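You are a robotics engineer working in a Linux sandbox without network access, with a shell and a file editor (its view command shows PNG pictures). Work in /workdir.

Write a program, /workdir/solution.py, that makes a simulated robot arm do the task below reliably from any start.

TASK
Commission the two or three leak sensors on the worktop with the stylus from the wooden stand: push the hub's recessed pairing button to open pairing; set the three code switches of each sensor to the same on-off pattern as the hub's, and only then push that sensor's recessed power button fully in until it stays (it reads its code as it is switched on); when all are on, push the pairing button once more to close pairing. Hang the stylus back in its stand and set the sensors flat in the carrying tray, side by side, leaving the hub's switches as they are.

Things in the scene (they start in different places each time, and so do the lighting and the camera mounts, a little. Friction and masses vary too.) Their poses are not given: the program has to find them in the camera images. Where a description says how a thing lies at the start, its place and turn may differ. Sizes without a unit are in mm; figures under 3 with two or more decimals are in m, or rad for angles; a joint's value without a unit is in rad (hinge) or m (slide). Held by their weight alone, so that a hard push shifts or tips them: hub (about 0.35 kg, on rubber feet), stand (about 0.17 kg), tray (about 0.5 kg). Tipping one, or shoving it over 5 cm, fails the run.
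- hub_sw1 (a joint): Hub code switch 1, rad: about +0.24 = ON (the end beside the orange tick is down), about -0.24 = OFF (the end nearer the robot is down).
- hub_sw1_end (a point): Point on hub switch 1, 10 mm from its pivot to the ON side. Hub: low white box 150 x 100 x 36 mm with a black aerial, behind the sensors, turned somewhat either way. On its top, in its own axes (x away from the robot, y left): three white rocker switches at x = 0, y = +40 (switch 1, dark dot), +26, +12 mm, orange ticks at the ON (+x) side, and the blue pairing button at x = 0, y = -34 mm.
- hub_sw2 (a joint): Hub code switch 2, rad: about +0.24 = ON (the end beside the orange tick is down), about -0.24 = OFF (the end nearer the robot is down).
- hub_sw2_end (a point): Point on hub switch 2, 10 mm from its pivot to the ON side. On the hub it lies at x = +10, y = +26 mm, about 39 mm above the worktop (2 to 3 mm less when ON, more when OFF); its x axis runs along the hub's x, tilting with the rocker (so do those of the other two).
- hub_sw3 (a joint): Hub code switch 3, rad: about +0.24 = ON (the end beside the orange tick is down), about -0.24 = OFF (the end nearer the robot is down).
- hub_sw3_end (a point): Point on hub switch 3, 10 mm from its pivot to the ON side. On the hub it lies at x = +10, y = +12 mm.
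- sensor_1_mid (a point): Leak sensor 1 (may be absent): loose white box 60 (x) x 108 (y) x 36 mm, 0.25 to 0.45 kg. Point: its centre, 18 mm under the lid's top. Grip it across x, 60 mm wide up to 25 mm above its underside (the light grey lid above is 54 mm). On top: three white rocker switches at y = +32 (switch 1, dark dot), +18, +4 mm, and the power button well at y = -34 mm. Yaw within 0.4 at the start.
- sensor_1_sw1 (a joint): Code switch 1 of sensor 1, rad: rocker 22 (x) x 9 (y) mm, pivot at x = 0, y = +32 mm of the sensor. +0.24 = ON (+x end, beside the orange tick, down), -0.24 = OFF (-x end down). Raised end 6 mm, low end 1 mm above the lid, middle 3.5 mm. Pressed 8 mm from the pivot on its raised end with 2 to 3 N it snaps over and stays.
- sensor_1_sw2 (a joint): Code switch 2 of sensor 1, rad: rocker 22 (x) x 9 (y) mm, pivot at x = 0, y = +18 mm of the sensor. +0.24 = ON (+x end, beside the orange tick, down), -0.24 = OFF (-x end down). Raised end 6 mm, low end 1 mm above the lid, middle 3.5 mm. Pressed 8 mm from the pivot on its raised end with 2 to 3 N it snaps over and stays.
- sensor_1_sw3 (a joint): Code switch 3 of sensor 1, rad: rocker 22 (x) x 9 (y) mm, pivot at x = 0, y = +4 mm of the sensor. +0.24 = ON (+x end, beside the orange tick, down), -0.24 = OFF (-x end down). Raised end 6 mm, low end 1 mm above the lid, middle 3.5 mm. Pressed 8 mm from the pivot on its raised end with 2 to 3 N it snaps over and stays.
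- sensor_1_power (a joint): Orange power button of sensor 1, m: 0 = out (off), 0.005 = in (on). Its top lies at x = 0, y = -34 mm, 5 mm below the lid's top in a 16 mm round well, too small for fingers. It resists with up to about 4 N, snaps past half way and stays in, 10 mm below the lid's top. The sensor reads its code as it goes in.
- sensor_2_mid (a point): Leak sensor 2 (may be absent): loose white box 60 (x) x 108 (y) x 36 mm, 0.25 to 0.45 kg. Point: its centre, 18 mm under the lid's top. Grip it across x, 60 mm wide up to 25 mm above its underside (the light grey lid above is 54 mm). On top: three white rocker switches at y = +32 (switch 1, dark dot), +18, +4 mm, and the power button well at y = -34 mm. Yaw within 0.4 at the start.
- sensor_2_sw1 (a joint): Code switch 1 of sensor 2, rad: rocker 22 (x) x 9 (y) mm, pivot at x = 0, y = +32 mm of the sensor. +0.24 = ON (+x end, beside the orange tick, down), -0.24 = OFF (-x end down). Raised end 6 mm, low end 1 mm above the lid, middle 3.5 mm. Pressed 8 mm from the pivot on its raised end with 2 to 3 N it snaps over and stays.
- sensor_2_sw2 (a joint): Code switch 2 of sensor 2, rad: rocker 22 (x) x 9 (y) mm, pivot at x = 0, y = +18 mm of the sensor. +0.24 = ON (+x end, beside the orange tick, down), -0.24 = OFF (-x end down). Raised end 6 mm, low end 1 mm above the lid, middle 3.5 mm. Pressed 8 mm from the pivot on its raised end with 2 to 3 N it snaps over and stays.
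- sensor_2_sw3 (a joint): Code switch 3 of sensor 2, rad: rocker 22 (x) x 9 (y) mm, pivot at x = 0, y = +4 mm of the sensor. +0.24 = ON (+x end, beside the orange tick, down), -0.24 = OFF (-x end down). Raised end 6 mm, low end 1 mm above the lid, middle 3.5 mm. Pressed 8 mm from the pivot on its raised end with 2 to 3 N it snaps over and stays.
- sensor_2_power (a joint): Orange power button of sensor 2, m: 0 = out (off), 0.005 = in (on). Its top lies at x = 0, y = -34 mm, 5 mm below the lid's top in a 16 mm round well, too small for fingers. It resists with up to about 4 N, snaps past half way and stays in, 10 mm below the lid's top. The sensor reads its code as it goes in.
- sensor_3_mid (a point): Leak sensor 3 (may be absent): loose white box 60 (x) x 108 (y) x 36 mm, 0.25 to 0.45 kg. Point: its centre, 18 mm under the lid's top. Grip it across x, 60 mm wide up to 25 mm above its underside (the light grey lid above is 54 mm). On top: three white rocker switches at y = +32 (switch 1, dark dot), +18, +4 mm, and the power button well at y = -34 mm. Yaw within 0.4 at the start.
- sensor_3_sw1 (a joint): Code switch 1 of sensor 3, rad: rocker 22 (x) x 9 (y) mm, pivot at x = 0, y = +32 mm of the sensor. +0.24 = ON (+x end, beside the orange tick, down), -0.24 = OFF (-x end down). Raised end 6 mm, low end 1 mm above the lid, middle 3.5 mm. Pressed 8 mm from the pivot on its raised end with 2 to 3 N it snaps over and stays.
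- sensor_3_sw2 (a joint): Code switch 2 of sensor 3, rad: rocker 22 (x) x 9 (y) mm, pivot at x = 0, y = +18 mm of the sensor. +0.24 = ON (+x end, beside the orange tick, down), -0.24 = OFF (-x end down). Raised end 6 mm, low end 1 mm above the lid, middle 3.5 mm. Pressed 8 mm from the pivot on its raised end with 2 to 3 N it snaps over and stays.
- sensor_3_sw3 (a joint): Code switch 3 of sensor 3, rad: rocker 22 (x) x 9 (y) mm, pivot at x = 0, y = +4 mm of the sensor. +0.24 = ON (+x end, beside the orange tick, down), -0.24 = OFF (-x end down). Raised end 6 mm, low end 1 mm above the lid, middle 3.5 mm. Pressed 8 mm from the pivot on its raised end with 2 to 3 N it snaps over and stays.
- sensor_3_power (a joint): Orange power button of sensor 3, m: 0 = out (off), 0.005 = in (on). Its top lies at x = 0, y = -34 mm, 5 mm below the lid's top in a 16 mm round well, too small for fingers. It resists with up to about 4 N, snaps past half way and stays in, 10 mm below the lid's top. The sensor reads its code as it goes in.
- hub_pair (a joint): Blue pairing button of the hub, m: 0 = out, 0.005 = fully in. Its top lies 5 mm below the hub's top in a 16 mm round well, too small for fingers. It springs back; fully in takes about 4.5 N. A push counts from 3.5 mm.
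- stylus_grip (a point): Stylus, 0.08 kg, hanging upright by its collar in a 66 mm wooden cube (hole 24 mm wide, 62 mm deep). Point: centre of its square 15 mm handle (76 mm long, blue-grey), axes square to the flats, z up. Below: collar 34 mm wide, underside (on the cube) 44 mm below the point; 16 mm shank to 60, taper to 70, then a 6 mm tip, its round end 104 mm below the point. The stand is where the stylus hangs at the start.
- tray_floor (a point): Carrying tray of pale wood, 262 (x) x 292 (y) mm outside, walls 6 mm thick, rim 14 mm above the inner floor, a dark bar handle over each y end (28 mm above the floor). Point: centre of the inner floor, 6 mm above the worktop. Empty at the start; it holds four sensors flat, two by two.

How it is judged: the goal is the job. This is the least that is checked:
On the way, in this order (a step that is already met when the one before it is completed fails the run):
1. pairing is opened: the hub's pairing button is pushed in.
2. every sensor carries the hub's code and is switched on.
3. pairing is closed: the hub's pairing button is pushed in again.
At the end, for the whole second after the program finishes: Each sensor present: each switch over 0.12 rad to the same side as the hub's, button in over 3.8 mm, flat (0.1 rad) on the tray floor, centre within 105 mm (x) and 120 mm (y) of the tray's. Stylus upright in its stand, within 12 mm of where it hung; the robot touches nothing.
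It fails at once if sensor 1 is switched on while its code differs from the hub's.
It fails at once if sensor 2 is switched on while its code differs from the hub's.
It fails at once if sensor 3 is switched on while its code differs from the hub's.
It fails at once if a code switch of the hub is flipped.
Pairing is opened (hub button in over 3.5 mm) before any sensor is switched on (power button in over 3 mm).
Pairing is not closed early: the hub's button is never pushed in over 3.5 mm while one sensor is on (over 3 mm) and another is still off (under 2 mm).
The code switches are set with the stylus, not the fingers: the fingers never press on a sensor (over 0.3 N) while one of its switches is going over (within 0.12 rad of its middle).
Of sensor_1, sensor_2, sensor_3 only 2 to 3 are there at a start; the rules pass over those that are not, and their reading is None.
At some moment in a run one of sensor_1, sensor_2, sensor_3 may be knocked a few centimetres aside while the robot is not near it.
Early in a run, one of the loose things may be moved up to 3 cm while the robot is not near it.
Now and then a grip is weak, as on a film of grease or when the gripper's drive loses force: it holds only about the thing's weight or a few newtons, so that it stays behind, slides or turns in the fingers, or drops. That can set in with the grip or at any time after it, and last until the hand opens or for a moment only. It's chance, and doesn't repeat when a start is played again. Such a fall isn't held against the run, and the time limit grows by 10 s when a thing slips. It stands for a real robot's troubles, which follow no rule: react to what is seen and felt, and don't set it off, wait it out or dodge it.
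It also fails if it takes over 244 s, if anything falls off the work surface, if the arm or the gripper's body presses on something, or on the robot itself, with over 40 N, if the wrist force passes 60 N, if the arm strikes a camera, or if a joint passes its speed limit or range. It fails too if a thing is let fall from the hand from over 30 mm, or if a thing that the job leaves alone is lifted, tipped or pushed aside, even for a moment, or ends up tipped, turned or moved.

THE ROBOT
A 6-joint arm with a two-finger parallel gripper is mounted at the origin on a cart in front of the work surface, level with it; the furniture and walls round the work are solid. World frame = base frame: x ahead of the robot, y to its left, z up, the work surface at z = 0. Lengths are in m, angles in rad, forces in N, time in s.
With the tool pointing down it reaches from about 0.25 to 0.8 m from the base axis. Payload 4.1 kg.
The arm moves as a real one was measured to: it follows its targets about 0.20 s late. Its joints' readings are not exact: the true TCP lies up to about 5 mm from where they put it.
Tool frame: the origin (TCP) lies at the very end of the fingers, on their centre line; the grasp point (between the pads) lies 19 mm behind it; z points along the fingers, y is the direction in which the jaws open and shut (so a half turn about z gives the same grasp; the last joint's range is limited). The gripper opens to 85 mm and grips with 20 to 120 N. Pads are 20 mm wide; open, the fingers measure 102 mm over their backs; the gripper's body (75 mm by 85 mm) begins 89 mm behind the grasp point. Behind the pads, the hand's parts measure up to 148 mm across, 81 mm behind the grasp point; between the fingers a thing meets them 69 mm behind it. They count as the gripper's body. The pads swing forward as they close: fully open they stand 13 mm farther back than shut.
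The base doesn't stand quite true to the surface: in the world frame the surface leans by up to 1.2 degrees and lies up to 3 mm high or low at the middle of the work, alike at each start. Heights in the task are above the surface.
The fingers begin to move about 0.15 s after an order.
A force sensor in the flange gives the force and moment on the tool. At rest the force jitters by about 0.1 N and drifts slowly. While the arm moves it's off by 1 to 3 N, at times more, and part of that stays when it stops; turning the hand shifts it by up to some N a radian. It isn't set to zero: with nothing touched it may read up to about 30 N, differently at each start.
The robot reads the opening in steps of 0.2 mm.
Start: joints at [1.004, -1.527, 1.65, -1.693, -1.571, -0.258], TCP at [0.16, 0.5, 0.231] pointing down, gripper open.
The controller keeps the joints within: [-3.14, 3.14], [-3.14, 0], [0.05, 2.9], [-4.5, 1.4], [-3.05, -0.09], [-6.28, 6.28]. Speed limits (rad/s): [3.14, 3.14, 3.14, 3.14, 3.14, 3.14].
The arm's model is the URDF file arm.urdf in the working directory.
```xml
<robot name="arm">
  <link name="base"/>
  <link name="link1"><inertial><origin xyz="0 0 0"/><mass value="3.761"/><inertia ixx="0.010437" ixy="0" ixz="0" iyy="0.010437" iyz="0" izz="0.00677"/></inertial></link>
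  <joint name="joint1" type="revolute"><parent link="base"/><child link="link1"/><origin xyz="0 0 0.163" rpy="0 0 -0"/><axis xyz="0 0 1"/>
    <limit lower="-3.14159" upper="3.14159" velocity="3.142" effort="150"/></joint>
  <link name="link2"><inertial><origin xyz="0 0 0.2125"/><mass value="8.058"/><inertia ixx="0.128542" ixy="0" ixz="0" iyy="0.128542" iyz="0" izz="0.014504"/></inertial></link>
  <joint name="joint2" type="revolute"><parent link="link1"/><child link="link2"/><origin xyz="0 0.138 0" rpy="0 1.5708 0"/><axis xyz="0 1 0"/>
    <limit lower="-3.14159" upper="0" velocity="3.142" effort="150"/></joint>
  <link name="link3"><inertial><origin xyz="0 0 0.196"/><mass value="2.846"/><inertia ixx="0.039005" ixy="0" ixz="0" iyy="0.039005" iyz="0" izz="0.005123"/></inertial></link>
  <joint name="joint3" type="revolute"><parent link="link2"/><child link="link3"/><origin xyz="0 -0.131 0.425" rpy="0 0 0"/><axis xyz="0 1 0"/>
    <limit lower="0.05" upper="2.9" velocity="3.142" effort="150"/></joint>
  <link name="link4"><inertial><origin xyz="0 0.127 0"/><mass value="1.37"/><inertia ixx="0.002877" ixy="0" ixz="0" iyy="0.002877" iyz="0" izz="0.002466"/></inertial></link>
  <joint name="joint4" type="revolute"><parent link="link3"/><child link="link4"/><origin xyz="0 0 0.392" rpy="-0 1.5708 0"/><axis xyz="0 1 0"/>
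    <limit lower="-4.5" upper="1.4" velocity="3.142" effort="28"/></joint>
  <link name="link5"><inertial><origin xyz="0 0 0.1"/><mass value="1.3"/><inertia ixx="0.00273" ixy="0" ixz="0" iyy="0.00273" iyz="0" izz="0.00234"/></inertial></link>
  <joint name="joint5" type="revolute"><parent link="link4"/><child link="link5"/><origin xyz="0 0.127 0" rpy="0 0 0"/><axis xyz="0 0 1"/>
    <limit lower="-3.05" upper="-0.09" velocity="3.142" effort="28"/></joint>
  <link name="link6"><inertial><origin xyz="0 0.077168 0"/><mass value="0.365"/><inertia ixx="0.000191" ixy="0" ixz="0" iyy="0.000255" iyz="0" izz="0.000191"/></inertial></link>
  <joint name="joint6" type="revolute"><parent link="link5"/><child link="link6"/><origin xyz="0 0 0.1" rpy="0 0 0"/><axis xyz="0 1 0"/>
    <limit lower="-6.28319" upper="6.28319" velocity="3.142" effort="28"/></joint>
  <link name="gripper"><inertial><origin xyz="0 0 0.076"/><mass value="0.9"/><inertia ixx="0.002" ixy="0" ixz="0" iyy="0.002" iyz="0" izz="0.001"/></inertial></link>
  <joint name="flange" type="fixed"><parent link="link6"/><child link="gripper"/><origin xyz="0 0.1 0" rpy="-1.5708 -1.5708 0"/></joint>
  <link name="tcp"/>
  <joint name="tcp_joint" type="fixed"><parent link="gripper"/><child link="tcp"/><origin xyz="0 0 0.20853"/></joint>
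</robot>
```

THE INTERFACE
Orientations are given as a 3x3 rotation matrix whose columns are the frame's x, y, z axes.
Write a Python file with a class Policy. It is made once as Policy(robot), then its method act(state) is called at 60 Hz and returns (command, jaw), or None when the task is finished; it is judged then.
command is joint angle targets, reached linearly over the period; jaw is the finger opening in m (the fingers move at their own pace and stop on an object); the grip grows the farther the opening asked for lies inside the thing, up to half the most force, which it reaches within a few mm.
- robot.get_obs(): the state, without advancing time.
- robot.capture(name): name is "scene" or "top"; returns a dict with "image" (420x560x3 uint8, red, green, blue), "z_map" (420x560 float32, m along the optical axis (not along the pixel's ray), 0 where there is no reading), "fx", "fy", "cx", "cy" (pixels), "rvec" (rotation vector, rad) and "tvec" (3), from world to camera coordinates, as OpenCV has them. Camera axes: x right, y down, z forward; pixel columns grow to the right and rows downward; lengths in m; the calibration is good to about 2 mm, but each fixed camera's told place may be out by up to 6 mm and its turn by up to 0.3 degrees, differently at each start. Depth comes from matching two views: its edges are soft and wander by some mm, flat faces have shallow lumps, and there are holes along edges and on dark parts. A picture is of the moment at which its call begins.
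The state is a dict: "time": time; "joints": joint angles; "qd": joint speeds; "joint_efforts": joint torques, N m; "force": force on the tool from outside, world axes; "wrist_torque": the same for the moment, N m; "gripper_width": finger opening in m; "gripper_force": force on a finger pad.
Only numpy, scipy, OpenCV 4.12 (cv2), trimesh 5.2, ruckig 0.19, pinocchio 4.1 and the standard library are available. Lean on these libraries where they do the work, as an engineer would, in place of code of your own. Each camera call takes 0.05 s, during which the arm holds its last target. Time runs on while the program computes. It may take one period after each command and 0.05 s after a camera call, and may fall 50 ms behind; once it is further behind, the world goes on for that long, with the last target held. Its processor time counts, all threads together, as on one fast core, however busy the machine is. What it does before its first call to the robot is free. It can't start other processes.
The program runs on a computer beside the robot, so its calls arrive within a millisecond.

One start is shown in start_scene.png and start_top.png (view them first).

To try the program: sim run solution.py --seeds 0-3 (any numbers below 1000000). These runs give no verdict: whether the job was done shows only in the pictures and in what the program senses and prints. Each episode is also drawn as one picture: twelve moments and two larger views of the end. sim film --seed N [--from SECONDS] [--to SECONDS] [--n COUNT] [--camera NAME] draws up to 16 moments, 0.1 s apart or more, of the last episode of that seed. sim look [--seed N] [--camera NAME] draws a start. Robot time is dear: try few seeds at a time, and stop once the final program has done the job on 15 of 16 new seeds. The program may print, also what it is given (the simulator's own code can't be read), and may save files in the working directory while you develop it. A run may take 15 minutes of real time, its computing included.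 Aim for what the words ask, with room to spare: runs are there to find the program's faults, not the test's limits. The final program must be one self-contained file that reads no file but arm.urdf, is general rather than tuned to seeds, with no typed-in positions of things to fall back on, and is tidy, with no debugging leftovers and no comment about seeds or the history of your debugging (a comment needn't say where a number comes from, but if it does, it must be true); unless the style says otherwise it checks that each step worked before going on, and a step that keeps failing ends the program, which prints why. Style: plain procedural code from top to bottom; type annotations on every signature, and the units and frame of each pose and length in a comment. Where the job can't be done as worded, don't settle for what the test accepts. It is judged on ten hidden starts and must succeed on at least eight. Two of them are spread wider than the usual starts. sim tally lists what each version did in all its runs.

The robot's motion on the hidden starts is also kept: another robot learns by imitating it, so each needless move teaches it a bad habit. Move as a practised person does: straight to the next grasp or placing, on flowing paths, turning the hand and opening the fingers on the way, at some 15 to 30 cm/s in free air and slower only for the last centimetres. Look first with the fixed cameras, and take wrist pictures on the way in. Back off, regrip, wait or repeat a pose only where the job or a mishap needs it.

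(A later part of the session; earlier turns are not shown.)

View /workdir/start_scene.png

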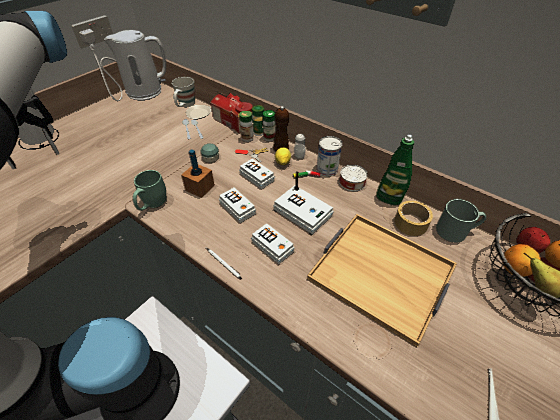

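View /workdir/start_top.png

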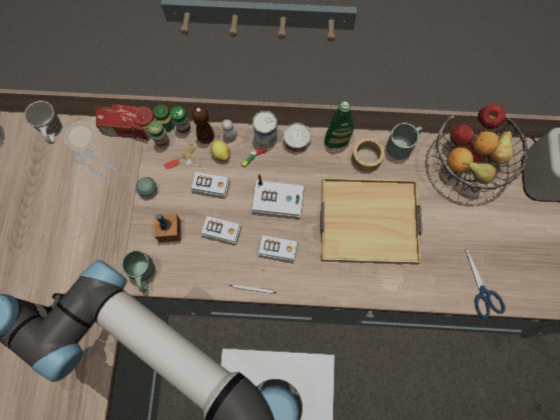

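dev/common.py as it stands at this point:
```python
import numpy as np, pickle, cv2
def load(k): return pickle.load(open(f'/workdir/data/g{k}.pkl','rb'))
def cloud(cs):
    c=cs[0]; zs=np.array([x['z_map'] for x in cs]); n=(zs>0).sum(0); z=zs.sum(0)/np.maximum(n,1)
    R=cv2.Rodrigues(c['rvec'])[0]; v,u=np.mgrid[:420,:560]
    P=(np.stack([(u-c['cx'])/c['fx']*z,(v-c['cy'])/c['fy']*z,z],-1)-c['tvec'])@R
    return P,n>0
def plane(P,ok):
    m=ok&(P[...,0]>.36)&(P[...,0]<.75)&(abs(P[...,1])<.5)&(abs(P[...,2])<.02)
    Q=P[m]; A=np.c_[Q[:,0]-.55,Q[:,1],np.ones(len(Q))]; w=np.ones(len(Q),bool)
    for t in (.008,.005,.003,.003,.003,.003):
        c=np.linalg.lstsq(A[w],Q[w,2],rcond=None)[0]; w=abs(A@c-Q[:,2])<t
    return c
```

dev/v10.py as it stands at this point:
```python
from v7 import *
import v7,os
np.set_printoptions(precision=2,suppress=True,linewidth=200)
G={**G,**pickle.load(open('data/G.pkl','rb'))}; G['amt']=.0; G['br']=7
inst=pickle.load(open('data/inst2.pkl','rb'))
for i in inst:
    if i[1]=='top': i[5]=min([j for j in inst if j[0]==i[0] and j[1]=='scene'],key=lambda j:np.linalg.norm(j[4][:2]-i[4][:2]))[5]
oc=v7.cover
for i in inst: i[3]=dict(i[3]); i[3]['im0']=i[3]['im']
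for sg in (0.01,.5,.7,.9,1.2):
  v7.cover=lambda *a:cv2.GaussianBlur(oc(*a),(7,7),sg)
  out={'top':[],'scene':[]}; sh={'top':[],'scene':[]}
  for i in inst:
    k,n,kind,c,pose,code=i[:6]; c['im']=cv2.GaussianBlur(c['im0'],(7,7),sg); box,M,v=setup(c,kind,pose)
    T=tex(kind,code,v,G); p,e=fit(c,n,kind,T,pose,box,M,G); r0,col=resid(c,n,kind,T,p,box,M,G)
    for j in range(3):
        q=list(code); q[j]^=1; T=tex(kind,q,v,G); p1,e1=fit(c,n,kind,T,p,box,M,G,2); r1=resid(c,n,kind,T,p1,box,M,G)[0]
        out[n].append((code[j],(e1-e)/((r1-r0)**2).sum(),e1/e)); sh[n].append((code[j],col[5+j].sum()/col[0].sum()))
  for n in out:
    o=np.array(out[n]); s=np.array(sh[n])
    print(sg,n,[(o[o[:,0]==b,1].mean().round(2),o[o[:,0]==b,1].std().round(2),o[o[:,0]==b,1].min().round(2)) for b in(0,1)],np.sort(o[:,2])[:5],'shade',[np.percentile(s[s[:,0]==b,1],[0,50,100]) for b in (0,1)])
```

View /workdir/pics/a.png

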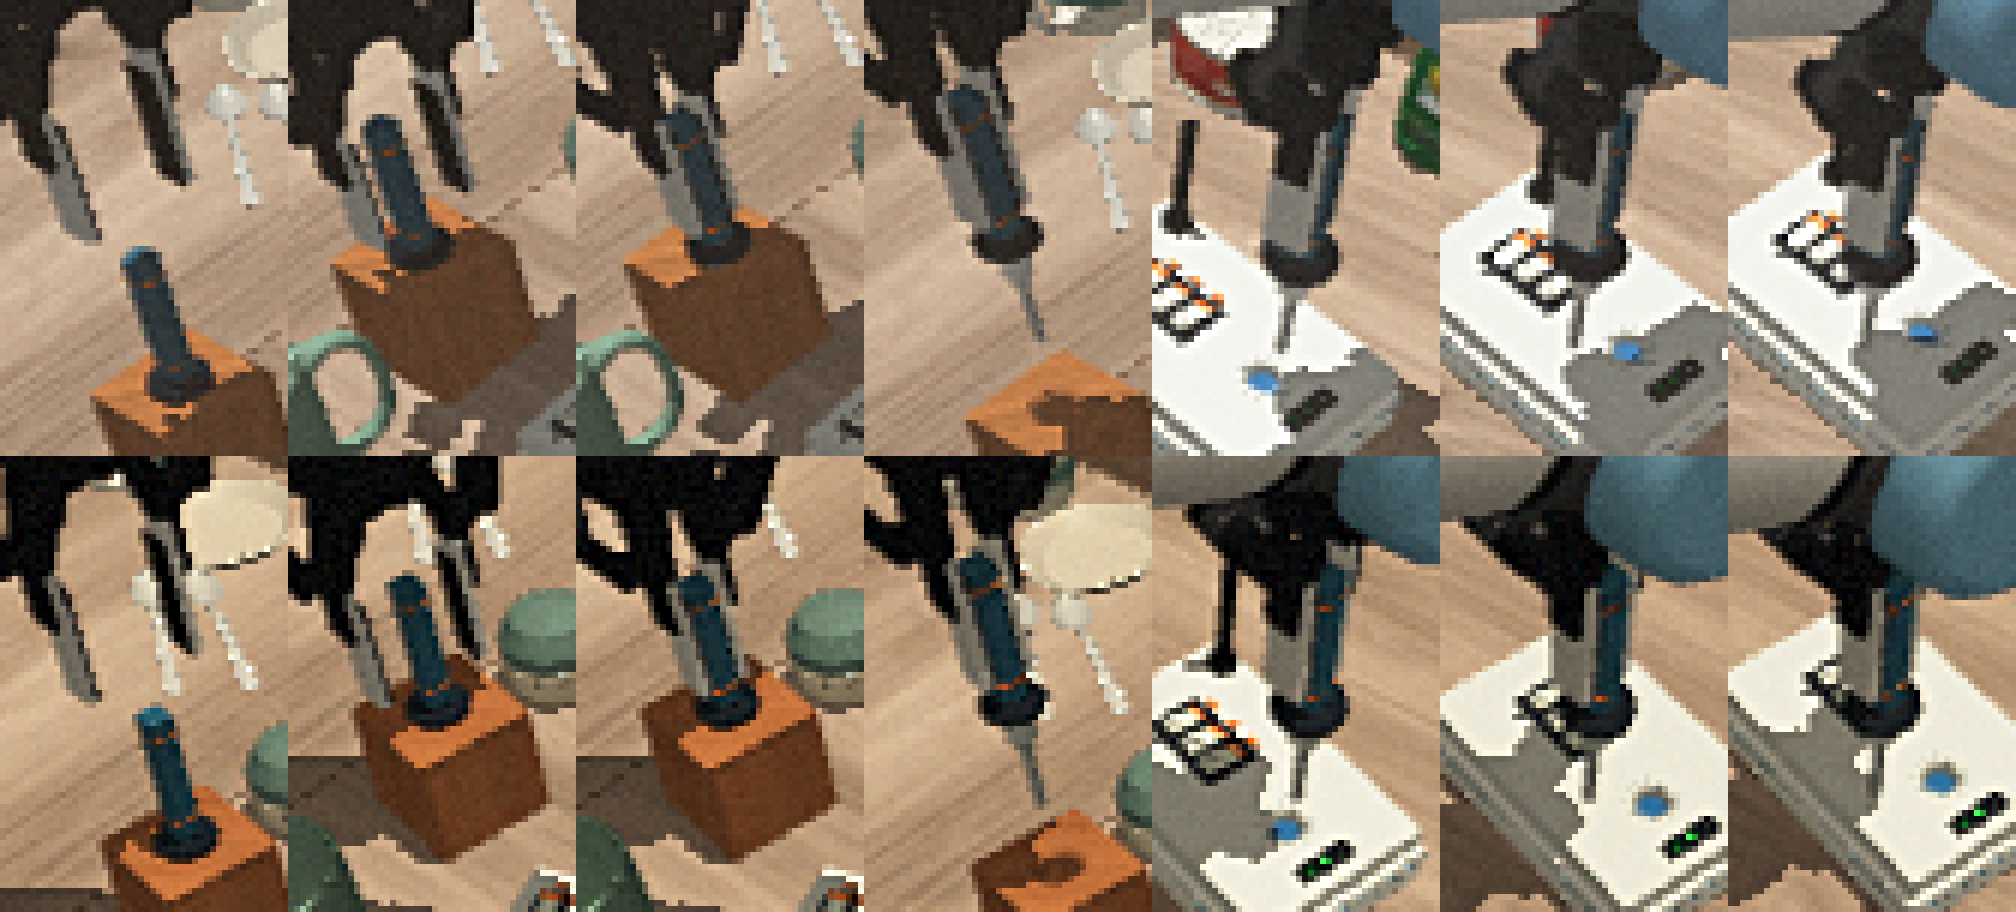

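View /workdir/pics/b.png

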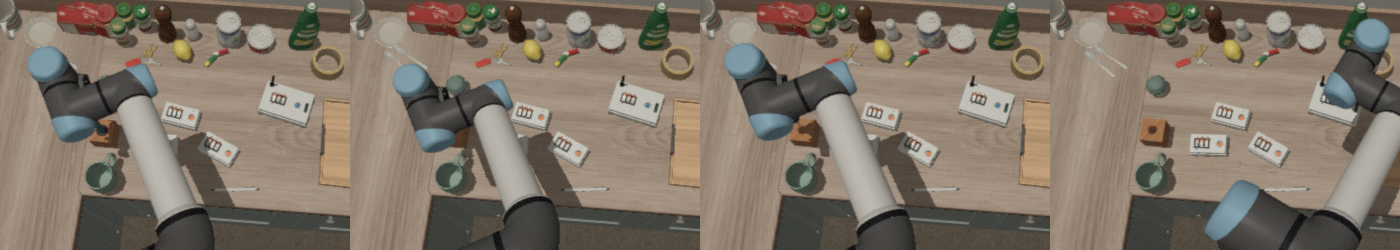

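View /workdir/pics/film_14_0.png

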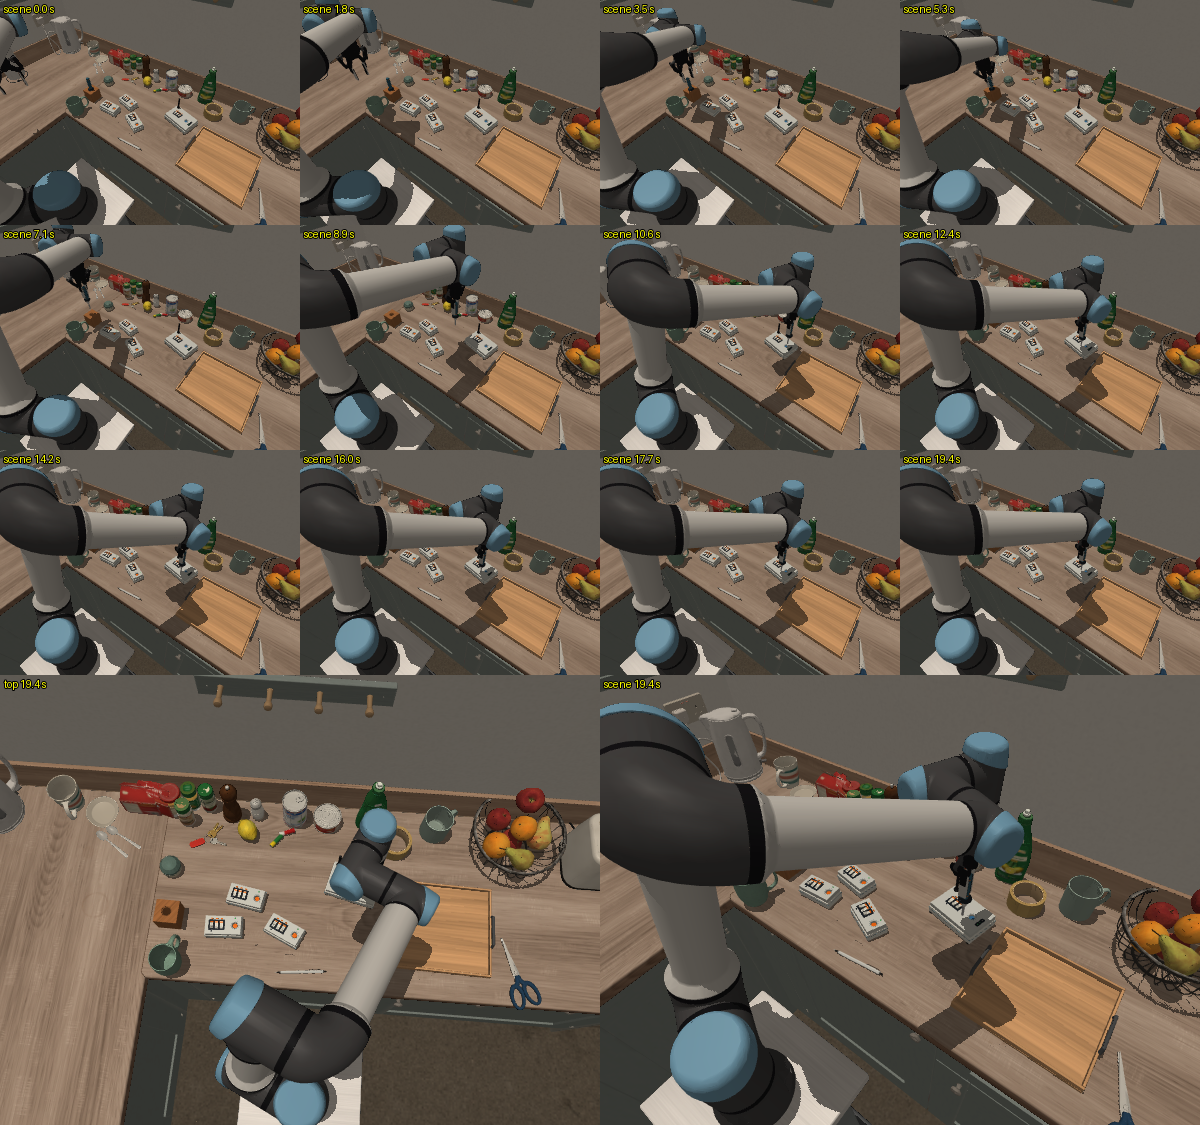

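```bash
cd /workdir; cat > dev/head.py <<'E'
"""Commission the leak sensors with the stylus, hang it back, and set the sensors in the tray.

Units: m, rad, s and N. A name or comment that says mm is the exception; MM converts it.
Frames:
  world  the robot's base, in which the cameras and the force are reported.
  bench  world, tilted and raised so that z = 0 is the worktop. The default for all poses.
  hand   at the TCP, y along the jaws' travel, z back towards the wrist (up when it points down).
  tool   what the arm steers: the hand, or the tip of the stylus while that is held.
A pose is (x, y, z in m, yaw, pitch, roll in rad), the turns being about z, then y, then x.
"""
from __future__ import annotations

import itertools
from dataclasses import dataclass, field
from typing import Any, Generator, Sequence

import cv2
import numpy as np
import pinocchio as pin

Array = np.ndarray
Command = tuple[Array, float]           # joint targets in rad, jaw opening in m
Steps = Generator[Command, None, Any]   # a piece of the job: yields one command per period
Leg = tuple[Array, float]               # tool pose to go to (bench), speed in m/s

MM = 1e-3
PERIOD = 1 / 60                         # s
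X, Y, Z, YAW, PITCH, ROLL = np.eye(6)   # unit changes of a pose

LID_HEIGHT = 36 * MM                    # top of the hub and of a sensor above the worktop
WORK_MIDDLE = 0.55 * X                  # centre of the area searched (bench)
WORK_REACH = 0.5                        # m to each side of it


class Failure(Exception):
    """A step of the job that keeps failing; the text says why."""


# ---------------------------------------------------------------- geometry

def to_matrix(pose: Array) -> Array:
    """4x4 transform of a pose, in the pose's own frame."""
    return pin.SE3(pin.rpy.rpyToMatrix(pose[5], pose[4], pose[3]), np.array(pose[:3])).homogeneous


def to_pose(matrix: Array) -> Array:
    """Pose of a 4x4 transform, in the transform's own frame."""
    return np.r_[matrix[:3, 3], pin.rpy.matrixToRpy(matrix[:3, :3])[::-1]]


def place(pose: Array, points: Array) -> Array:
    """Points (m, in the frame of a thing) in the frame in which the thing has this pose."""
    matrix = to_matrix(pose)
    return points @ matrix[:3, :3].T + matrix[:3, 3]


def upright(position: Array, yaw: float) -> Array:
    """Level pose at a position (m, bench) with a yaw (rad)."""
    return np.r_[position[:3], yaw, 0.0, 0.0]


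def gap(a: Array, b: Array) -> float:
    """Distance in m between two poses or points (bench), seen from above."""
    return float(np.linalg.norm(a[:2] - b[:2]))


def box(x: float, y: float, half_x: float, half_y: float, *heights: float) -> Array:
    """Corners (m) of a rectangle at each of the heights; arguments in mm, in a thing's frame."""
    return MM * np.array([(x + i * half_x, y + j * half_y, z)
                          for z in heights for i, j in ((-1, -1), (-1, 1), (1, 1), (1, -1))])


def ring(x: float, y: float, radius: float, *heights: float) -> Array:
    """Points (m) on a circle at each of the heights; arguments in mm, in a thing's frame."""
    angles = np.linspace(0, 2 * np.pi, 16, endpoint=False)
    circle = np.c_[x + radius * np.cos(angles), y + radius * np.sin(angles)]
    return MM * np.vstack([np.c_[circle, np.full(len(circle), z)] for z in heights])


# ---------------------------------------------------------------- what the things look like

@dataclass
class Model:
    """A drawing of a thing as convex parts, later parts covering earlier ones."""
    parts: list[tuple[str, Array]]      # name of a colour, corners (m, the thing's frame)
    focus: Array                        # corners (m, same frame) of what is compared with pictures
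    shaded: bool = True                 # whether shadows fall across it


COLOURS = {                             # typical red, green, blue; refitted in every picture
    "worktop": (185, 155, 130), "wall": (120, 120, 110), "ledge": (190, 190, 182),
    "lid": (232, 232, 225), "well": (110, 110, 100), "power": (240, 120, 40),
    "pairing": (60, 120, 185), "black": (25, 25, 28), "lamp": (130, 205, 135),
    "tick": (215, 85, 20), "flank": (105, 105, 98), "butt": (155, 155, 145),
    "rocker off": (250, 250, 243), "rocker on": (240, 240, 233), "rocker end": (250, 165, 85),
    "cube side": (85, 52, 32), "cube top": (205, 120, 60), "hole": (75, 45, 28),
    "collar": (35, 42, 52), "handle": (25, 50, 65), "cap": (55, 115, 145), "steel": (95, 95, 90),
    "tray side": (115, 85, 50), "tray top": (235, 190, 115), "bar": (60, 60, 62),
}
WELL_Y = -34                            # mm, the button's well in the frame of hub or sensor
AERIAL = (38, 57, 68)                   # mm, top of the aerial in the hub's frame


def switch_y(is_hub: bool, index: int) -> float:
    """Pivot of switch 0, 1 or 2, in mm along y in the frame of the hub or a sensor."""
    return (40 if is_hub else 32) - 14 * index


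def device_model(is_hub: bool, code: Sequence[bool], button_depth: float, sight: Array) -> Model:
    """Hub or sensor; its frame lies at the centre of its lid's top.

    button_depth: m under the lid. sight: direction to the camera, in the device's frame.
    """
    half_x, half_y = (47.4, 72.5) if is_hub else (27.4, 51.5)       # mm, of the lid
    well = ring(0, WELL_Y, 8.9, 0)
    button = ring(0, WELL_Y, 6.5, 0) + button_depth * sight / sight[2]
    in_sight = cv2.intersectConvexConvex(np.float32(well[:, :2] / MM),
                                         np.float32(button[:, :2] / MM))[1]
    parts = [("wall", box(0, 0, half_x + 3, half_y + 3, -36, -11)),
             ("ledge", box(0, 0, half_x + 3, half_y + 3, -11)),
             ("wall", box(0, 0, half_x, half_y, -11, 0)),
             ("lid", box(0, 0, half_x, half_y, 0)), ("well", well),
             ("black", box(0, switch_y(is_hub, 1), 14.6, 22.5, 0.7)),
             ("black", ring(-18.3, switch_y(is_hub, 0), 1.5, 0))]
    if in_sight is not None:
        parts.append(("pairing" if is_hub else "power", MM * np.insert(in_sight[:, 0], 2, 0, 1)))
    if is_hub:
        parts += [("black", box(0, -60, 15, 4.5, 0)), ("black", ring(*AERIAL[:2], 6.5, 0, 8)),
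                  ("black", ring(*AERIAL[:2], 3.5, 0, AERIAL[2]))]
    else:
        parts.append(("lamp", ring(20, WELL_Y, 1.8, 0.5)))
    for index, on in enumerate(code):
        y = switch_y(is_hub, index)
        parts.append(("tick", box(18.6, y, 1.5, 2.6, 0)))
        tilt = 1.2 * MM * Z + (0.24 if on else -0.24) * PITCH
        for name, corners in (("flank", box(0, y, 10.2, 4.4, -1.4, 2.2)),
                              ("butt", box(-10.2, y, 0, 4.4, -1.4, 2.2)),
                              ("rocker on" if on else "rocker off", box(0, y, 10.2, 4.4, 2.2)),
                              ("rocker end", box(8.4, y, 1.9, 4.5, 2.3))):
            parts.append((name, np.maximum(place(tilt, corners), [-1, -1, 0])))
    return Model(parts, box(0, 0, half_x, half_y, 0))


def stand_model(loaded: bool) -> Model:
    """The stand, with or without the stylus; its frame lies at the centre of its top."""
    parts = [("cube side", box(0, 0, 33, 33, -66, 0)), ("cube top", box(0, 0, 33, 33, 0))]
    if loaded:
        parts += [("collar", ring(0, 0, 17, 0, 6)), ("handle", box(0, 0, 7.5, 7.5, 6, 82)),
                  ("cap", ring(0, 0, 7.5, 82))]
    else:
        parts.append(("hole", ring(0, 0, 12, 0)))
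    return Model(parts, box(0, 0, 33, 33, -30, 0))


def stylus_model() -> Model:
    """The stylus as it is seen under the fingers; its frame lies at the centre of its collar."""
    return Model([("steel", np.vstack([ring(0, 0, 1.5, -62.6), ring(0, 0, 3, -60, -29)])),
                  ("steel", np.vstack([ring(0, 0, 3, -29), ring(0, 0, 8, -19, 0)])),
                  ("collar", ring(0, 0, 17, -3, 3)), ("handle", box(0, 0, 8, 10, 3, 79))],
                 np.vstack([ring(0, 0, 3, -63), ring(0, 0, 17, -3)]), shaded=False)


def tray_model() -> Model:
    """The tray; its frame lies at the centre of its inner floor."""
    outside = box(0, 0, 131, 146, -6, 14)
    rims = [box(x, 0, 3, 146, 14) for x in (-128, 128)] + [box(0, y, 131, 3, 14) for y in (-143, 143)]
    return Model([("tray side", outside), ("tray top", box(0, 0, 125, 140, 0))]
                 + [("tray top", rim) for rim in rims]
                 + [("bar", box(0, y, 45, 4, 20, 28)) for y in (-146, 146)], outside)


# ---------------------------------------------------------------- matching drawings to pictures

@dataclass
class View:
    """One picture with its camera."""
    image: Array                        # red, green, blue as floats
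    depth: Array                        # m along the optical axis, 0 where unknown
    matrix: Array                       # 3x4, from bench (m) to pixels
    eye: Array                          # the camera's place (m, bench)
    blur: float                         # pixels


def make_view(name: str, shot: dict, bench: Array) -> View:
    """View of a capture; bench is the 4x4 transform from bench to world."""
    lens = np.array([[shot["fx"], 0, shot["cx"]], [0, shot["fy"], shot["cy"]], [0, 0, 1]])
    rotation = cv2.Rodrigues(np.asarray(shot["rvec"], float))[0]
    matrix = lens @ np.c_[rotation, shot["tvec"]] @ bench
    eye = -np.linalg.solve(matrix[:, :3], matrix[:, 3])
    return View(np.float32(shot["image"]), shot["z_map"], matrix, eye, 0.62 if name == "top" else 0.4)


def project(view: View, points: Array) -> Array:
    """Pixels (column, row) of points (m, bench)."""
    rays = points @ view.matrix[:, :3].T + view.matrix[:, 3]
    return rays[..., :2] / rays[..., 2:]


def point_cloud(view: View) -> Array:
    """The points (m, bench) of a view's depth map."""
    rows, columns = np.nonzero(view.depth)
    rays = np.c_[columns, rows, np.ones(len(rows))] @ np.linalg.inv(view.matrix[:, :3]).T
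    return view.eye + rays * view.depth[rows, columns, None]


def draw(view: View, model: Model, pose: Array, corner: Array, size: Array, fine: int) -> Array:
    """Share of each colour in each pixel of a window, the background first; pose in bench."""
    names = colour_names(model)
    pixels = project(view, place(pose, np.vstack([corners for _, corners in model.parts])))
    pixels = np.int32(np.round(16 * ((pixels - corner + 0.5) * fine - 0.5)))
    labels = np.zeros((size[1] * fine, size[0] * fine), np.uint8)
    start = 0
    for name, corners in model.parts:
        hull = cv2.convexHull(pixels[start:start + len(corners)])
        cv2.fillConvexPoly(labels, hull, names.index(name), shift=4)
        start += len(corners)
    cells = np.arange(labels.shape[0])[:, None] // fine * size[0] + np.arange(labels.shape[1]) // fine
    counts = np.bincount((cells * len(names) + labels).ravel(), minlength=size[0] * size[1] * len(names))
    return cv2.GaussianBlur(np.float32(counts.reshape(size[1], size[0], -1)) / fine ** 2, (5, 5), view.blur)


def colour_names(model: Model) -> list[str]:
    """The colours of a model's drawing, the background first."""
    return list(dict.fromkeys(["worktop"] + [name for name, _ in model.parts]))


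def palette(model: Model) -> Array:
    """Red, green and blue of each of colour_names."""
    return np.float32([COLOURS[name] for name in colour_names(model)])


def from_above(view: View, pose: Array, half: Array, cell: float) -> View:
    """The view warped onto the level plane through a pose (bench), along the pose's yaw.

    half: m to each side in x and y. cell: m per pixel.
    """
    size = 2 * np.int32(np.round(half / cell)) + 1
    axes = to_matrix(pose[3] * YAW)[:3, :2] * cell
    warp = view.matrix @ np.r_[np.c_[axes, pose[:3] - axes @ (size // 2)], [[0, 0, 1]]]
    image = cv2.warpPerspective(view.image, warp, tuple(size), borderMode=cv2.BORDER_REPLICATE,
                                flags=cv2.INTER_LINEAR | cv2.WARP_INVERSE_MAP)
    return View(image, view.depth, np.linalg.solve(warp, view.matrix), view.eye, 0.7)


def features(image: Array, shaded: bool) -> Array:
    """Warmth and brightness of an image; if shaded, brightness keeps only small dark marks."""
    logs = cv2.log(image + 15)
    light = np.ascontiguousarray(logs[..., 1])
    if shaded:
        light = -cv2.morphologyEx(light, cv2.MORPH_BLACKHAT, np.ones((7, 7)))
    return cv2.merge([1.5 * (logs[..., 0] - logs[..., 2]), light])


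def search(view: View, model: Model, guesses: Sequence[Array], reach: float, cell: float = 3 * MM,
           avoid: Sequence[Array] = (), count: int = 1) -> list[tuple[float, Array]]:
    """The best matches (correlation, pose in bench) when each guess is slid level by up to reach m.

    Matches keep their distance from each other and from the poses in avoid (bench).
    """
    found = []
    for guess in guesses:
        focus = place(guess, model.focus)
        on_plane = focus + (view.eye - focus) * (guess[2] - focus[:, 2:]) / (view.eye[2] - focus[:, 2:])
        axes = to_matrix(guess[3] * YAW)[:3, :2]
        outline = (on_plane - guess[:3]) @ axes
        centre = upright(guess[:3] + axes @ (outline.max(0) + outline.min(0)) / 2, guess[3])
        half = np.ptp(outline, axis=0) / 2 + 3 * cell
        small = from_above(view, centre, half, cell)
        template = draw(small, model, guess, np.zeros(2), small.image.shape[1::-1], 3) @ palette(model)
        scores = cv2.matchTemplate(features(from_above(view, centre, half + reach, cell).image, model.shaded),
                                   features(template, model.shaded), cv2.TM_CCOEFF_NORMED)
        for _ in range(count + len(avoid)):
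            _, score, _, peak = cv2.minMaxLoc(scores)
            shift = axes @ (np.array(peak) - np.array(scores.shape[::-1]) // 2) * cell
            found.append((score, guess + np.r_[shift, 0, 0, 0]))
            cv2.circle(scores, peak, round(30 * MM / cell), -1, cv2.FILLED)
    best = []
    for score, pose in sorted(found, key=lambda match: -match[0]):
        if all(gap(pose, other) > 50 * MM for other in [*avoid, *(taken for _, taken in best)]):
            best.append((score, pose))
    return (best + [(0.0, guesses[0])] * count)[:count]


def spread(values: Array, weights: Array) -> Array:
    """Weighted local mean of an image, which carries values into the pixels of no weight."""
    return cv2.GaussianBlur(values * weights, (0, 0), 1.3) / (cv2.GaussianBlur(weights, (0, 0), 1.3) + 1e-9)


def fit(view: View, model: Model, pose: Array, steps: Sequence[Array], rounds: int) -> tuple[Array, float]:
    """Refine a pose (bench) by Gauss-Newton on the picture; returns it and the misfit that is left.

    steps are the small pose changes (m, rad) that may be combined. Colours, shadows and the
    background are estimated along the way, and pixels that stay unexplained count for little.
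    """
    outline = project(view, place(pose, model.focus))
    corner = np.int32(outline.min(0)) - 5
    size = np.int32(outline.max(0)) + 7 - corner
    patch = cv2.getRectSubPix(np.uint8(view.image), tuple(size), tuple(corner + (size - 1) / 2), patchType=cv2.CV_32F)
    mask = np.zeros(size[::-1], np.uint8)
    cv2.fillConvexPoly(mask, cv2.convexHull(np.int32(16 * (outline - corner))), 1, shift=4)
    weight = mask = np.float32(cv2.dilate(mask, np.ones((3, 3))))
    typical = colours = palette(model)[1:]
    scale = 0.3 * float(np.percentile(patch, 70))
    moved = np.zeros(len(steps))
    for left in range(rounds, -1, -1):
        share = draw(view, model, pose, corner, size, 6)
        free = cv2.erode(np.float32(share[..., 0] > 0.8), np.ones((3, 3)))
        ground = spread(patch, cv2.merge([free] * 3))
        own = patch - share[..., :1] * ground
        seen, drawn = own.sum(2) + 30, (share[..., 1:] @ colours).sum(2) + 30
        solid = np.float32(share[..., 0] < 0.3)
        shade = np.ones_like(mask)
        if model.shaded:
            shade = cv2.medianBlur(np.where(solid > 0, seen / drawn, spread(seen / drawn, solid)), 5)
        terms = (share[..., 1:] * shade[..., None]).reshape(-1, len(typical))
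        weighted = terms.T * weight.ravel()
        expected = terms @ typical
        prior = typical * (weight.ravel() @ (own.reshape(-1, 3) * expected)) / (weight.ravel() @ expected ** 2)
        colours = np.float32(prior + np.linalg.solve(weighted @ terms + RIDGE * np.eye(len(typical)),
                                                     weighted @ (own.reshape(-1, 3) - terms @ prior)))
        error = (own - (terms @ colours).reshape(own.shape)) / scale
        misfit = (error ** 2).mean(2)
        weight = mask / (1 + misfit)
        if left:
            root = np.sqrt(weight)[..., None]
            changes = [(draw(view, model, pose + step, corner, size, 6)
                        - draw(view, model, pose - step, corner, size, 6)) / 2 for step in steps]
            slopes = np.array([(root * (shade[..., None] * (change[..., 1:] @ colours) + change[..., :1] * ground)).ravel()
                               for change in changes]) / scale
            move = np.linalg.solve(slopes @ slopes.T + PULL * np.eye(len(steps)), slopes @ (root * error).ravel() - PULL * moved)
            moved += move
            pose = pose + move @ np.array(steps)
    DBG.update(seen=patch, model=patch - error * scale, mask=mask, err=error * mask[..., None], colours=colours)
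    return pose, float((mask * np.log1p(misfit)).sum())

DBG = {}
RIDGE = 0.5
PULL = 0.3
LEVEL = (0.6 * MM * X, 0.6 * MM * Y, 0.015 * YAW)
def dm(view, hub, code, pose, depth=5*MM):
    return device_model(hub, code, depth, to_matrix(pose)[:3, :3].T @ (view.eye - pose[:3]))
E
cat > dev/t7.py <<'E'
from head import *
import head,pickle,time,vis
from common import load
cv2.setNumThreads(1)
np.set_printoptions(precision=2,suppress=True,linewidth=200)
old=pickle.load(open('data/inst2.pkl','rb')); V={}
for k in range(12):
    d=load(k); B=vis.find_bench([vis.make_view(n,d[n][:1],np.eye(4)) for n in('scene','top')])
    for n in('scene','top'): V[k,n]=make_view(n,d[n][0],B)
inst=[]
for i in old:
    code=min([j for j in old if j[0]==i[0] and j[1]=='scene'],key=lambda j:np.linalg.norm(j[4][:2]-i[4][:2]))[5]
    inst.append(dict(k=i[0],n=i[1],v=V[i[0],i[1]],hub=i[2]=='h',code=code,pose=np.array([i[4][0],i[4][1],.036,i[4][2],0,0])))
def run(i,code,r,sh=True):
    m=dm(i['v'],i['hub'],code,i['pose']); m.shaded=sh
    return fit(i['v'],m,i['pose'],LEVEL,r)
def ev(sh,r):
  out={'top':[],'scene':[]}
  for i in inst:
    e=run(i,i['code'],r,sh)[1]; d0=dict(DBG)
    for j in range(3):
        q=list(i['code']); q[j]^=1; e1=run(i,q,r,sh)[1]; d1=DBG
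        out[i['n']].append((i['code'][j],e1-e,((d1['err']**2).sum()-(d0['err']**2).sum())/((d1['err']-d0['err'])**2).sum()))
  for n in out:
    o=np.array(out[n]); print(sh,r,head.RIDGE,n,[np.array([o[o[:,0]==b,c].mean(),o[o[:,0]==b,c].std(),o[o[:,0]==b,c].min()]) for c in (1,2) for b in(0,1)])
if __name__=='__main__':
  t=time.time()
  for i in inst: i['pose']=run(i,i['code'],4)[0]
  print((time.time()-t)/len(inst))
  for head.RIDGE in (.5,3): 
    for sh in (True,False):
      for r in (0,1): ev(sh,r)
  for k in range(12):
    for n in ('scene','top'):
        v=V[k,n]; mid=WORK_MIDDLE+.036*Z; t=time.time()
        H=search(v,dm(v,True,(1,0,1),mid),[mid+a*YAW for a in np.arange(-.6,.61,.15)],.4,count=2)
        S=search(v,dm(v,False,(1,0,1),mid),[mid+a*YAW for a in np.arange(-.6,.61,.15)],.4,count=4,avoid=[H[0][1]]); t1=time.time()
        T=search(v,tray_model(),[WORK_MIDDLE+.006*Z+a*YAW for a in np.arange(-.4,.41,.1)],.5,.005,count=2)
        St=search(v,stand_model(True),[WORK_MIDDLE+.066*Z+a*YAW for a in np.arange(-.75,.8,.3)],.55,.004,count=2)
        print(k,n,*[np.array([s for s,_ in x]) for x in (H,S,T,St)],T[0][1][:4],St[0][1][:4],t1-t,time.time()-t1)
E
OMP_NUM_THREADS=1 python dev/t7.py
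```

```text
0.014638699425591362
True 0 0.5 top [array([ 1.11,  0.72, -1.11]), array([ 0.86,  0.89, -1.38]), array([ 0.77,  0.53, -1.03]), array([ 0.48,  0.46, -0.93])]
True 0 0.5 scene [array([12.36,  3.5 ,  2.06]), array([11.37,  3.44,  3.92]), array([0.88, 0.18, 0.39]), array([0.85, 0.23, 0.35])]
True 1 0.5 top [array([ 0.83,  0.43, -0.23]), array([ 0.76,  0.56, -0.42]), array([ 0.86,  0.35, -0.2 ]), array([ 0.68,  0.43, -0.62])]
True 1 0.5 scene [array([12.05,  3.23,  1.13]), array([11.12,  3.21,  4.49]), array([0.83, 0.18, 0.31]), array([0.81, 0.21, 0.35])]
False 0 0.5 top [array([ 1.84,  1.04, -0.4 ]), array([ 2.25,  1.14, -1.16]), array([ 0.94,  0.32, -0.22]), array([ 0.95,  0.33, -0.57])]
False 0 0.5 scene [array([13.22,  3.43,  2.46]), array([12.59,  3.27,  6.97]), array([0.88, 0.16, 0.44]), array([0.85, 0.21, 0.43])]
False 1 0.5 top [array([ 1.94,  1.12, -0.36]), array([ 2.28,  1.2 , -1.37]), array([ 0.96,  0.35, -0.19]), array([ 0.95,  0.35, -0.61])]
False 1 0.5 scene [array([12.75,  3.22,  1.95]), array([12.13,  3.22,  6.33]), array([0.86, 0.17, 0.36]), array([0.83, 0.21, 0.42])]
True 0 3 top [array([ 1.05,  0.71, -1.5 ]), array([ 0.8 ,  0.89, -1.28]), array([ 0.63,  0.5 , -1.48]), array([ 0.42,  0.47, -0.94])]
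True 0 3 scene [array([12.56,  3.51,  2.5 ]), array([10.97,  3.38,  3.83]), array([0.92, 0.19, 0.46]), array([0.87, 0.25, 0.34])]
True 1 3 top [array([ 0.94,  0.57, -1.09]), array([ 0.8 ,  0.68, -0.98]), array([ 0.68,  0.38, -0.83]), array([ 0.56,  0.47, -0.63])]
True 1 3 scene [array([12.58,  3.25,  2.2 ]), array([10.94,  3.21,  4.51]), array([0.88, 0.18, 0.4 ]), array([0.83, 0.21, 0.37])]
False 0 3 top [array([ 2.06,  1.03, -0.39]), array([ 2.25,  1.1 , -0.83]), array([ 0.94,  0.32, -0.2 ]), array([ 0.94,  0.36, -0.52])]
False 0 3 scene [array([13.36,  3.44,  2.87]), array([12.24,  3.17,  7.11]), array([0.9 , 0.17, 0.42]), array([0.86, 0.22, 0.45])]
False 1 3 top [array([ 2.19,  1.11, -0.28]), array([ 2.34,  1.12, -1.12]), array([ 0.96,  0.34, -0.13]), array([ 0.97,  0.4 , -0.63])]
False 1 3 scene [array([12.98,  3.51,  2.53]), array([11.98,  3.13,  6.55]), array([0.87, 0.17, 0.36]), array([0.84, 0.21, 0.42])]
0 scene [0.8  0.38] [0.84 0.83 0.82 0.34] [0.73 0.  ] [0.56 0.53] [ 0.48 -0.38  0.01 -0.  ] [ 0.86 -0.57  0.07 -0.15] 0.22725391387939453 0.12696051597595215
0 top [0.87 0.37] [0.9  0.88 0.86 0.4 ] [0.85 0.  ] [0.48 0.42] [ 0.49 -0.38  0.01 -0.  ] [ 0.47  0.42  0.07 -0.15] 0.22401785850524902 0.12495613098144531
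1 scene [0.89 0.37] [0.84 0.79 0.36 0.32] [0.77 0.  ] [0.6  0.54] [ 0.53 -0.32  0.01 -0.  ] [ 0.51  0.4   0.07 -0.15] 0.23476266860961914 0.1284809112548828
1 top [0.9  0.35] [0.88 0.87 0.39 0.39] [0.79 0.  ] [0.53 0.43] [ 0.53 -0.31  0.01 -0.  ] [0.5  0.41 0.07 0.75] 0.22787785530090332 0.1279129981994629
2 scene [0.82 0.37] [0.85 0.83 0.8  0.35] [0.71 0.27] [0.62 0.57] [ 0.48 -0.28  0.01 -0.1 ] [ 0.47  0.32  0.07 -0.15] 0.22473788261413574 0.11867928504943848
2 top [0.86 0.39] [0.87 0.86 0.85 0.39] [0.81 0.49] [0.52 0.41] [ 0.49 -0.29  0.01 -0.1 ] [0.48 0.32 0.07 0.75] 0.2270491123199463 0.13004684448242188
3 scene [0.79 0.37] [0.84 0.83 0.81 0.33] [0.71 0.  ] [0.56 0.54] [ 0.44 -0.35  0.01 -0.  ] [ 0.45  0.34  0.07 -0.15] 0.23102951049804688 0.12825250625610352
3 top [0.88 0.39] [0.93 0.88 0.87 0.41] [0.81 0.  ] [0.5 0.4] [ 0.44 -0.35  0.01 -0.  ] [0.45 0.34 0.07 0.75] 0.22452402114868164 0.12805581092834473
4 scene [0.72 0.37] [0.83 0.82 0.81 0.37] [0.69 0.  ] [0.56 0.56] [ 0.49 -0.35  0.01 -0.  ] [0.46 0.41 0.07 0.45] 0.2232210636138916 0.1099090576171875
4 top [0.8  0.33] [0.86 0.85 0.82 0.41] [0.7  0.34] [0.46 0.41] [ 0.48 -0.34  0.01 -0.  ] [0.46 0.4  0.07 0.75] 0.20305418968200684 0.1130986213684082
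5 scene [0.7  0.36] [0.84 0.79 0.78 0.33] [0.53 0.3 ] [0.6  0.53] [ 0.45 -0.26  0.01  0.1 ] [0.45 0.34 0.07 0.45] 0.20913052558898926 0.1110389232635498
5 top [0.78 0.33] [0.86 0.83 0.79 0.41] [0.52 0.35] [0.53 0.42] [ 0.44 -0.26  0.01  0.1 ] [0.46 0.33 0.07 0.75] 0.20110297203063965 0.11598682403564453
6 scene [0.84 0.38] [0.87 0.79 0.75 0.33] [0.65 0.29] [0.55 0.54] [ 0.5  -0.33  0.01 -0.  ] [ 0.47  0.39  0.07 -0.75] 0.20754194259643555 0.11262845993041992
6 top [0.89 0.31] [0.89 0.87 0.82 0.4 ] [0.65 0.45] [0.47 0.41] [ 0.5  -0.33  0.01 -0.  ] [ 0.47  0.38  0.07 -0.45] 0.21474528312683105 0.11184859275817871
7 scene [0.72 0.36] [0.81 0.79 0.35 0.34] [0.67 0.26] [0.62 0.58] [ 0.47 -0.35  0.01 -0.  ] [ 0.87 -0.57  0.07 -0.15] 0.21240901947021484 0.11498880386352539
7 top [0.79 0.35] [0.88 0.88 0.41 0.38] [0.77 0.  ] [0.5  0.41] [ 0.48 -0.34  0.01 -0.  ] [0.47 0.38 0.07 0.45] 0.20217609405517578 0.11071896553039551
8 scene [0.77 0.37] [0.82 0.82 0.8  0.35] [0.56 0.28] [0.62 0.59] [ 0.51 -0.34  0.01 -0.  ] [0.51 0.4  0.07 0.45] 0.20290064811706543 0.11235260963439941
8 top [0.81 0.32] [0.84 0.82 0.8  0.37] [0.45 0.42] [0.48 0.44] [ 0.5  -0.34  0.01 -0.  ] [0.51 0.4  0.07 0.45] 0.207763671875 0.1256256103515625
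9 scene [0.72 0.37] [0.85 0.77 0.36 0.34] [0.65 0.27] [0.56 0.56] [ 0.53 -0.32  0.01 -0.  ] [ 0.87 -0.57  0.07 -0.15] 0.21436405181884766 0.11471033096313477
9 top [0.8 0.3] [0.81 0.81 0.37 0.36] [0.69 0.47] [0.52 0.41] [ 0.54 -0.32  0.01 -0.  ] [0.46 0.38 0.07 0.45] 0.21650075912475586 0.11664700508117676
10 scene [0.83 0.38] [0.83 0.81 0.8  0.36] [0.84 0.  ] [0.59 0.56] [ 0.49 -0.32  0.01 -0.1 ] [ 0.49  0.38  0.07 -0.15] 0.21836161613464355 0.11239767074584961
10 top [0.91 0.39] [0.91 0.89 0.86 0.41] [0.85 0.  ] [0.5  0.42] [ 0.48 -0.31  0.01 -0.1 ] [0.48 0.37 0.07 0.75] 0.21088647842407227 0.11794734001159668
11 scene [0.88 0.41] [0.88 0.86 0.83 0.35] [0.75 0.  ] [0.61 0.54] [ 0.44 -0.32  0.01 -0.1 ] [0.49 0.36 0.07 0.75] 0.2072439193725586 0.11268806457519531
11 top [0.86 0.44] [0.91 0.88 0.84 0.37] [0.75 0.5 ] [0.52 0.43] [ 0.44 -0.31  0.01 -0.1 ] [ 0.49  0.37  0.07 -0.75] 0.20746111869812012 0.11196136474609375
```

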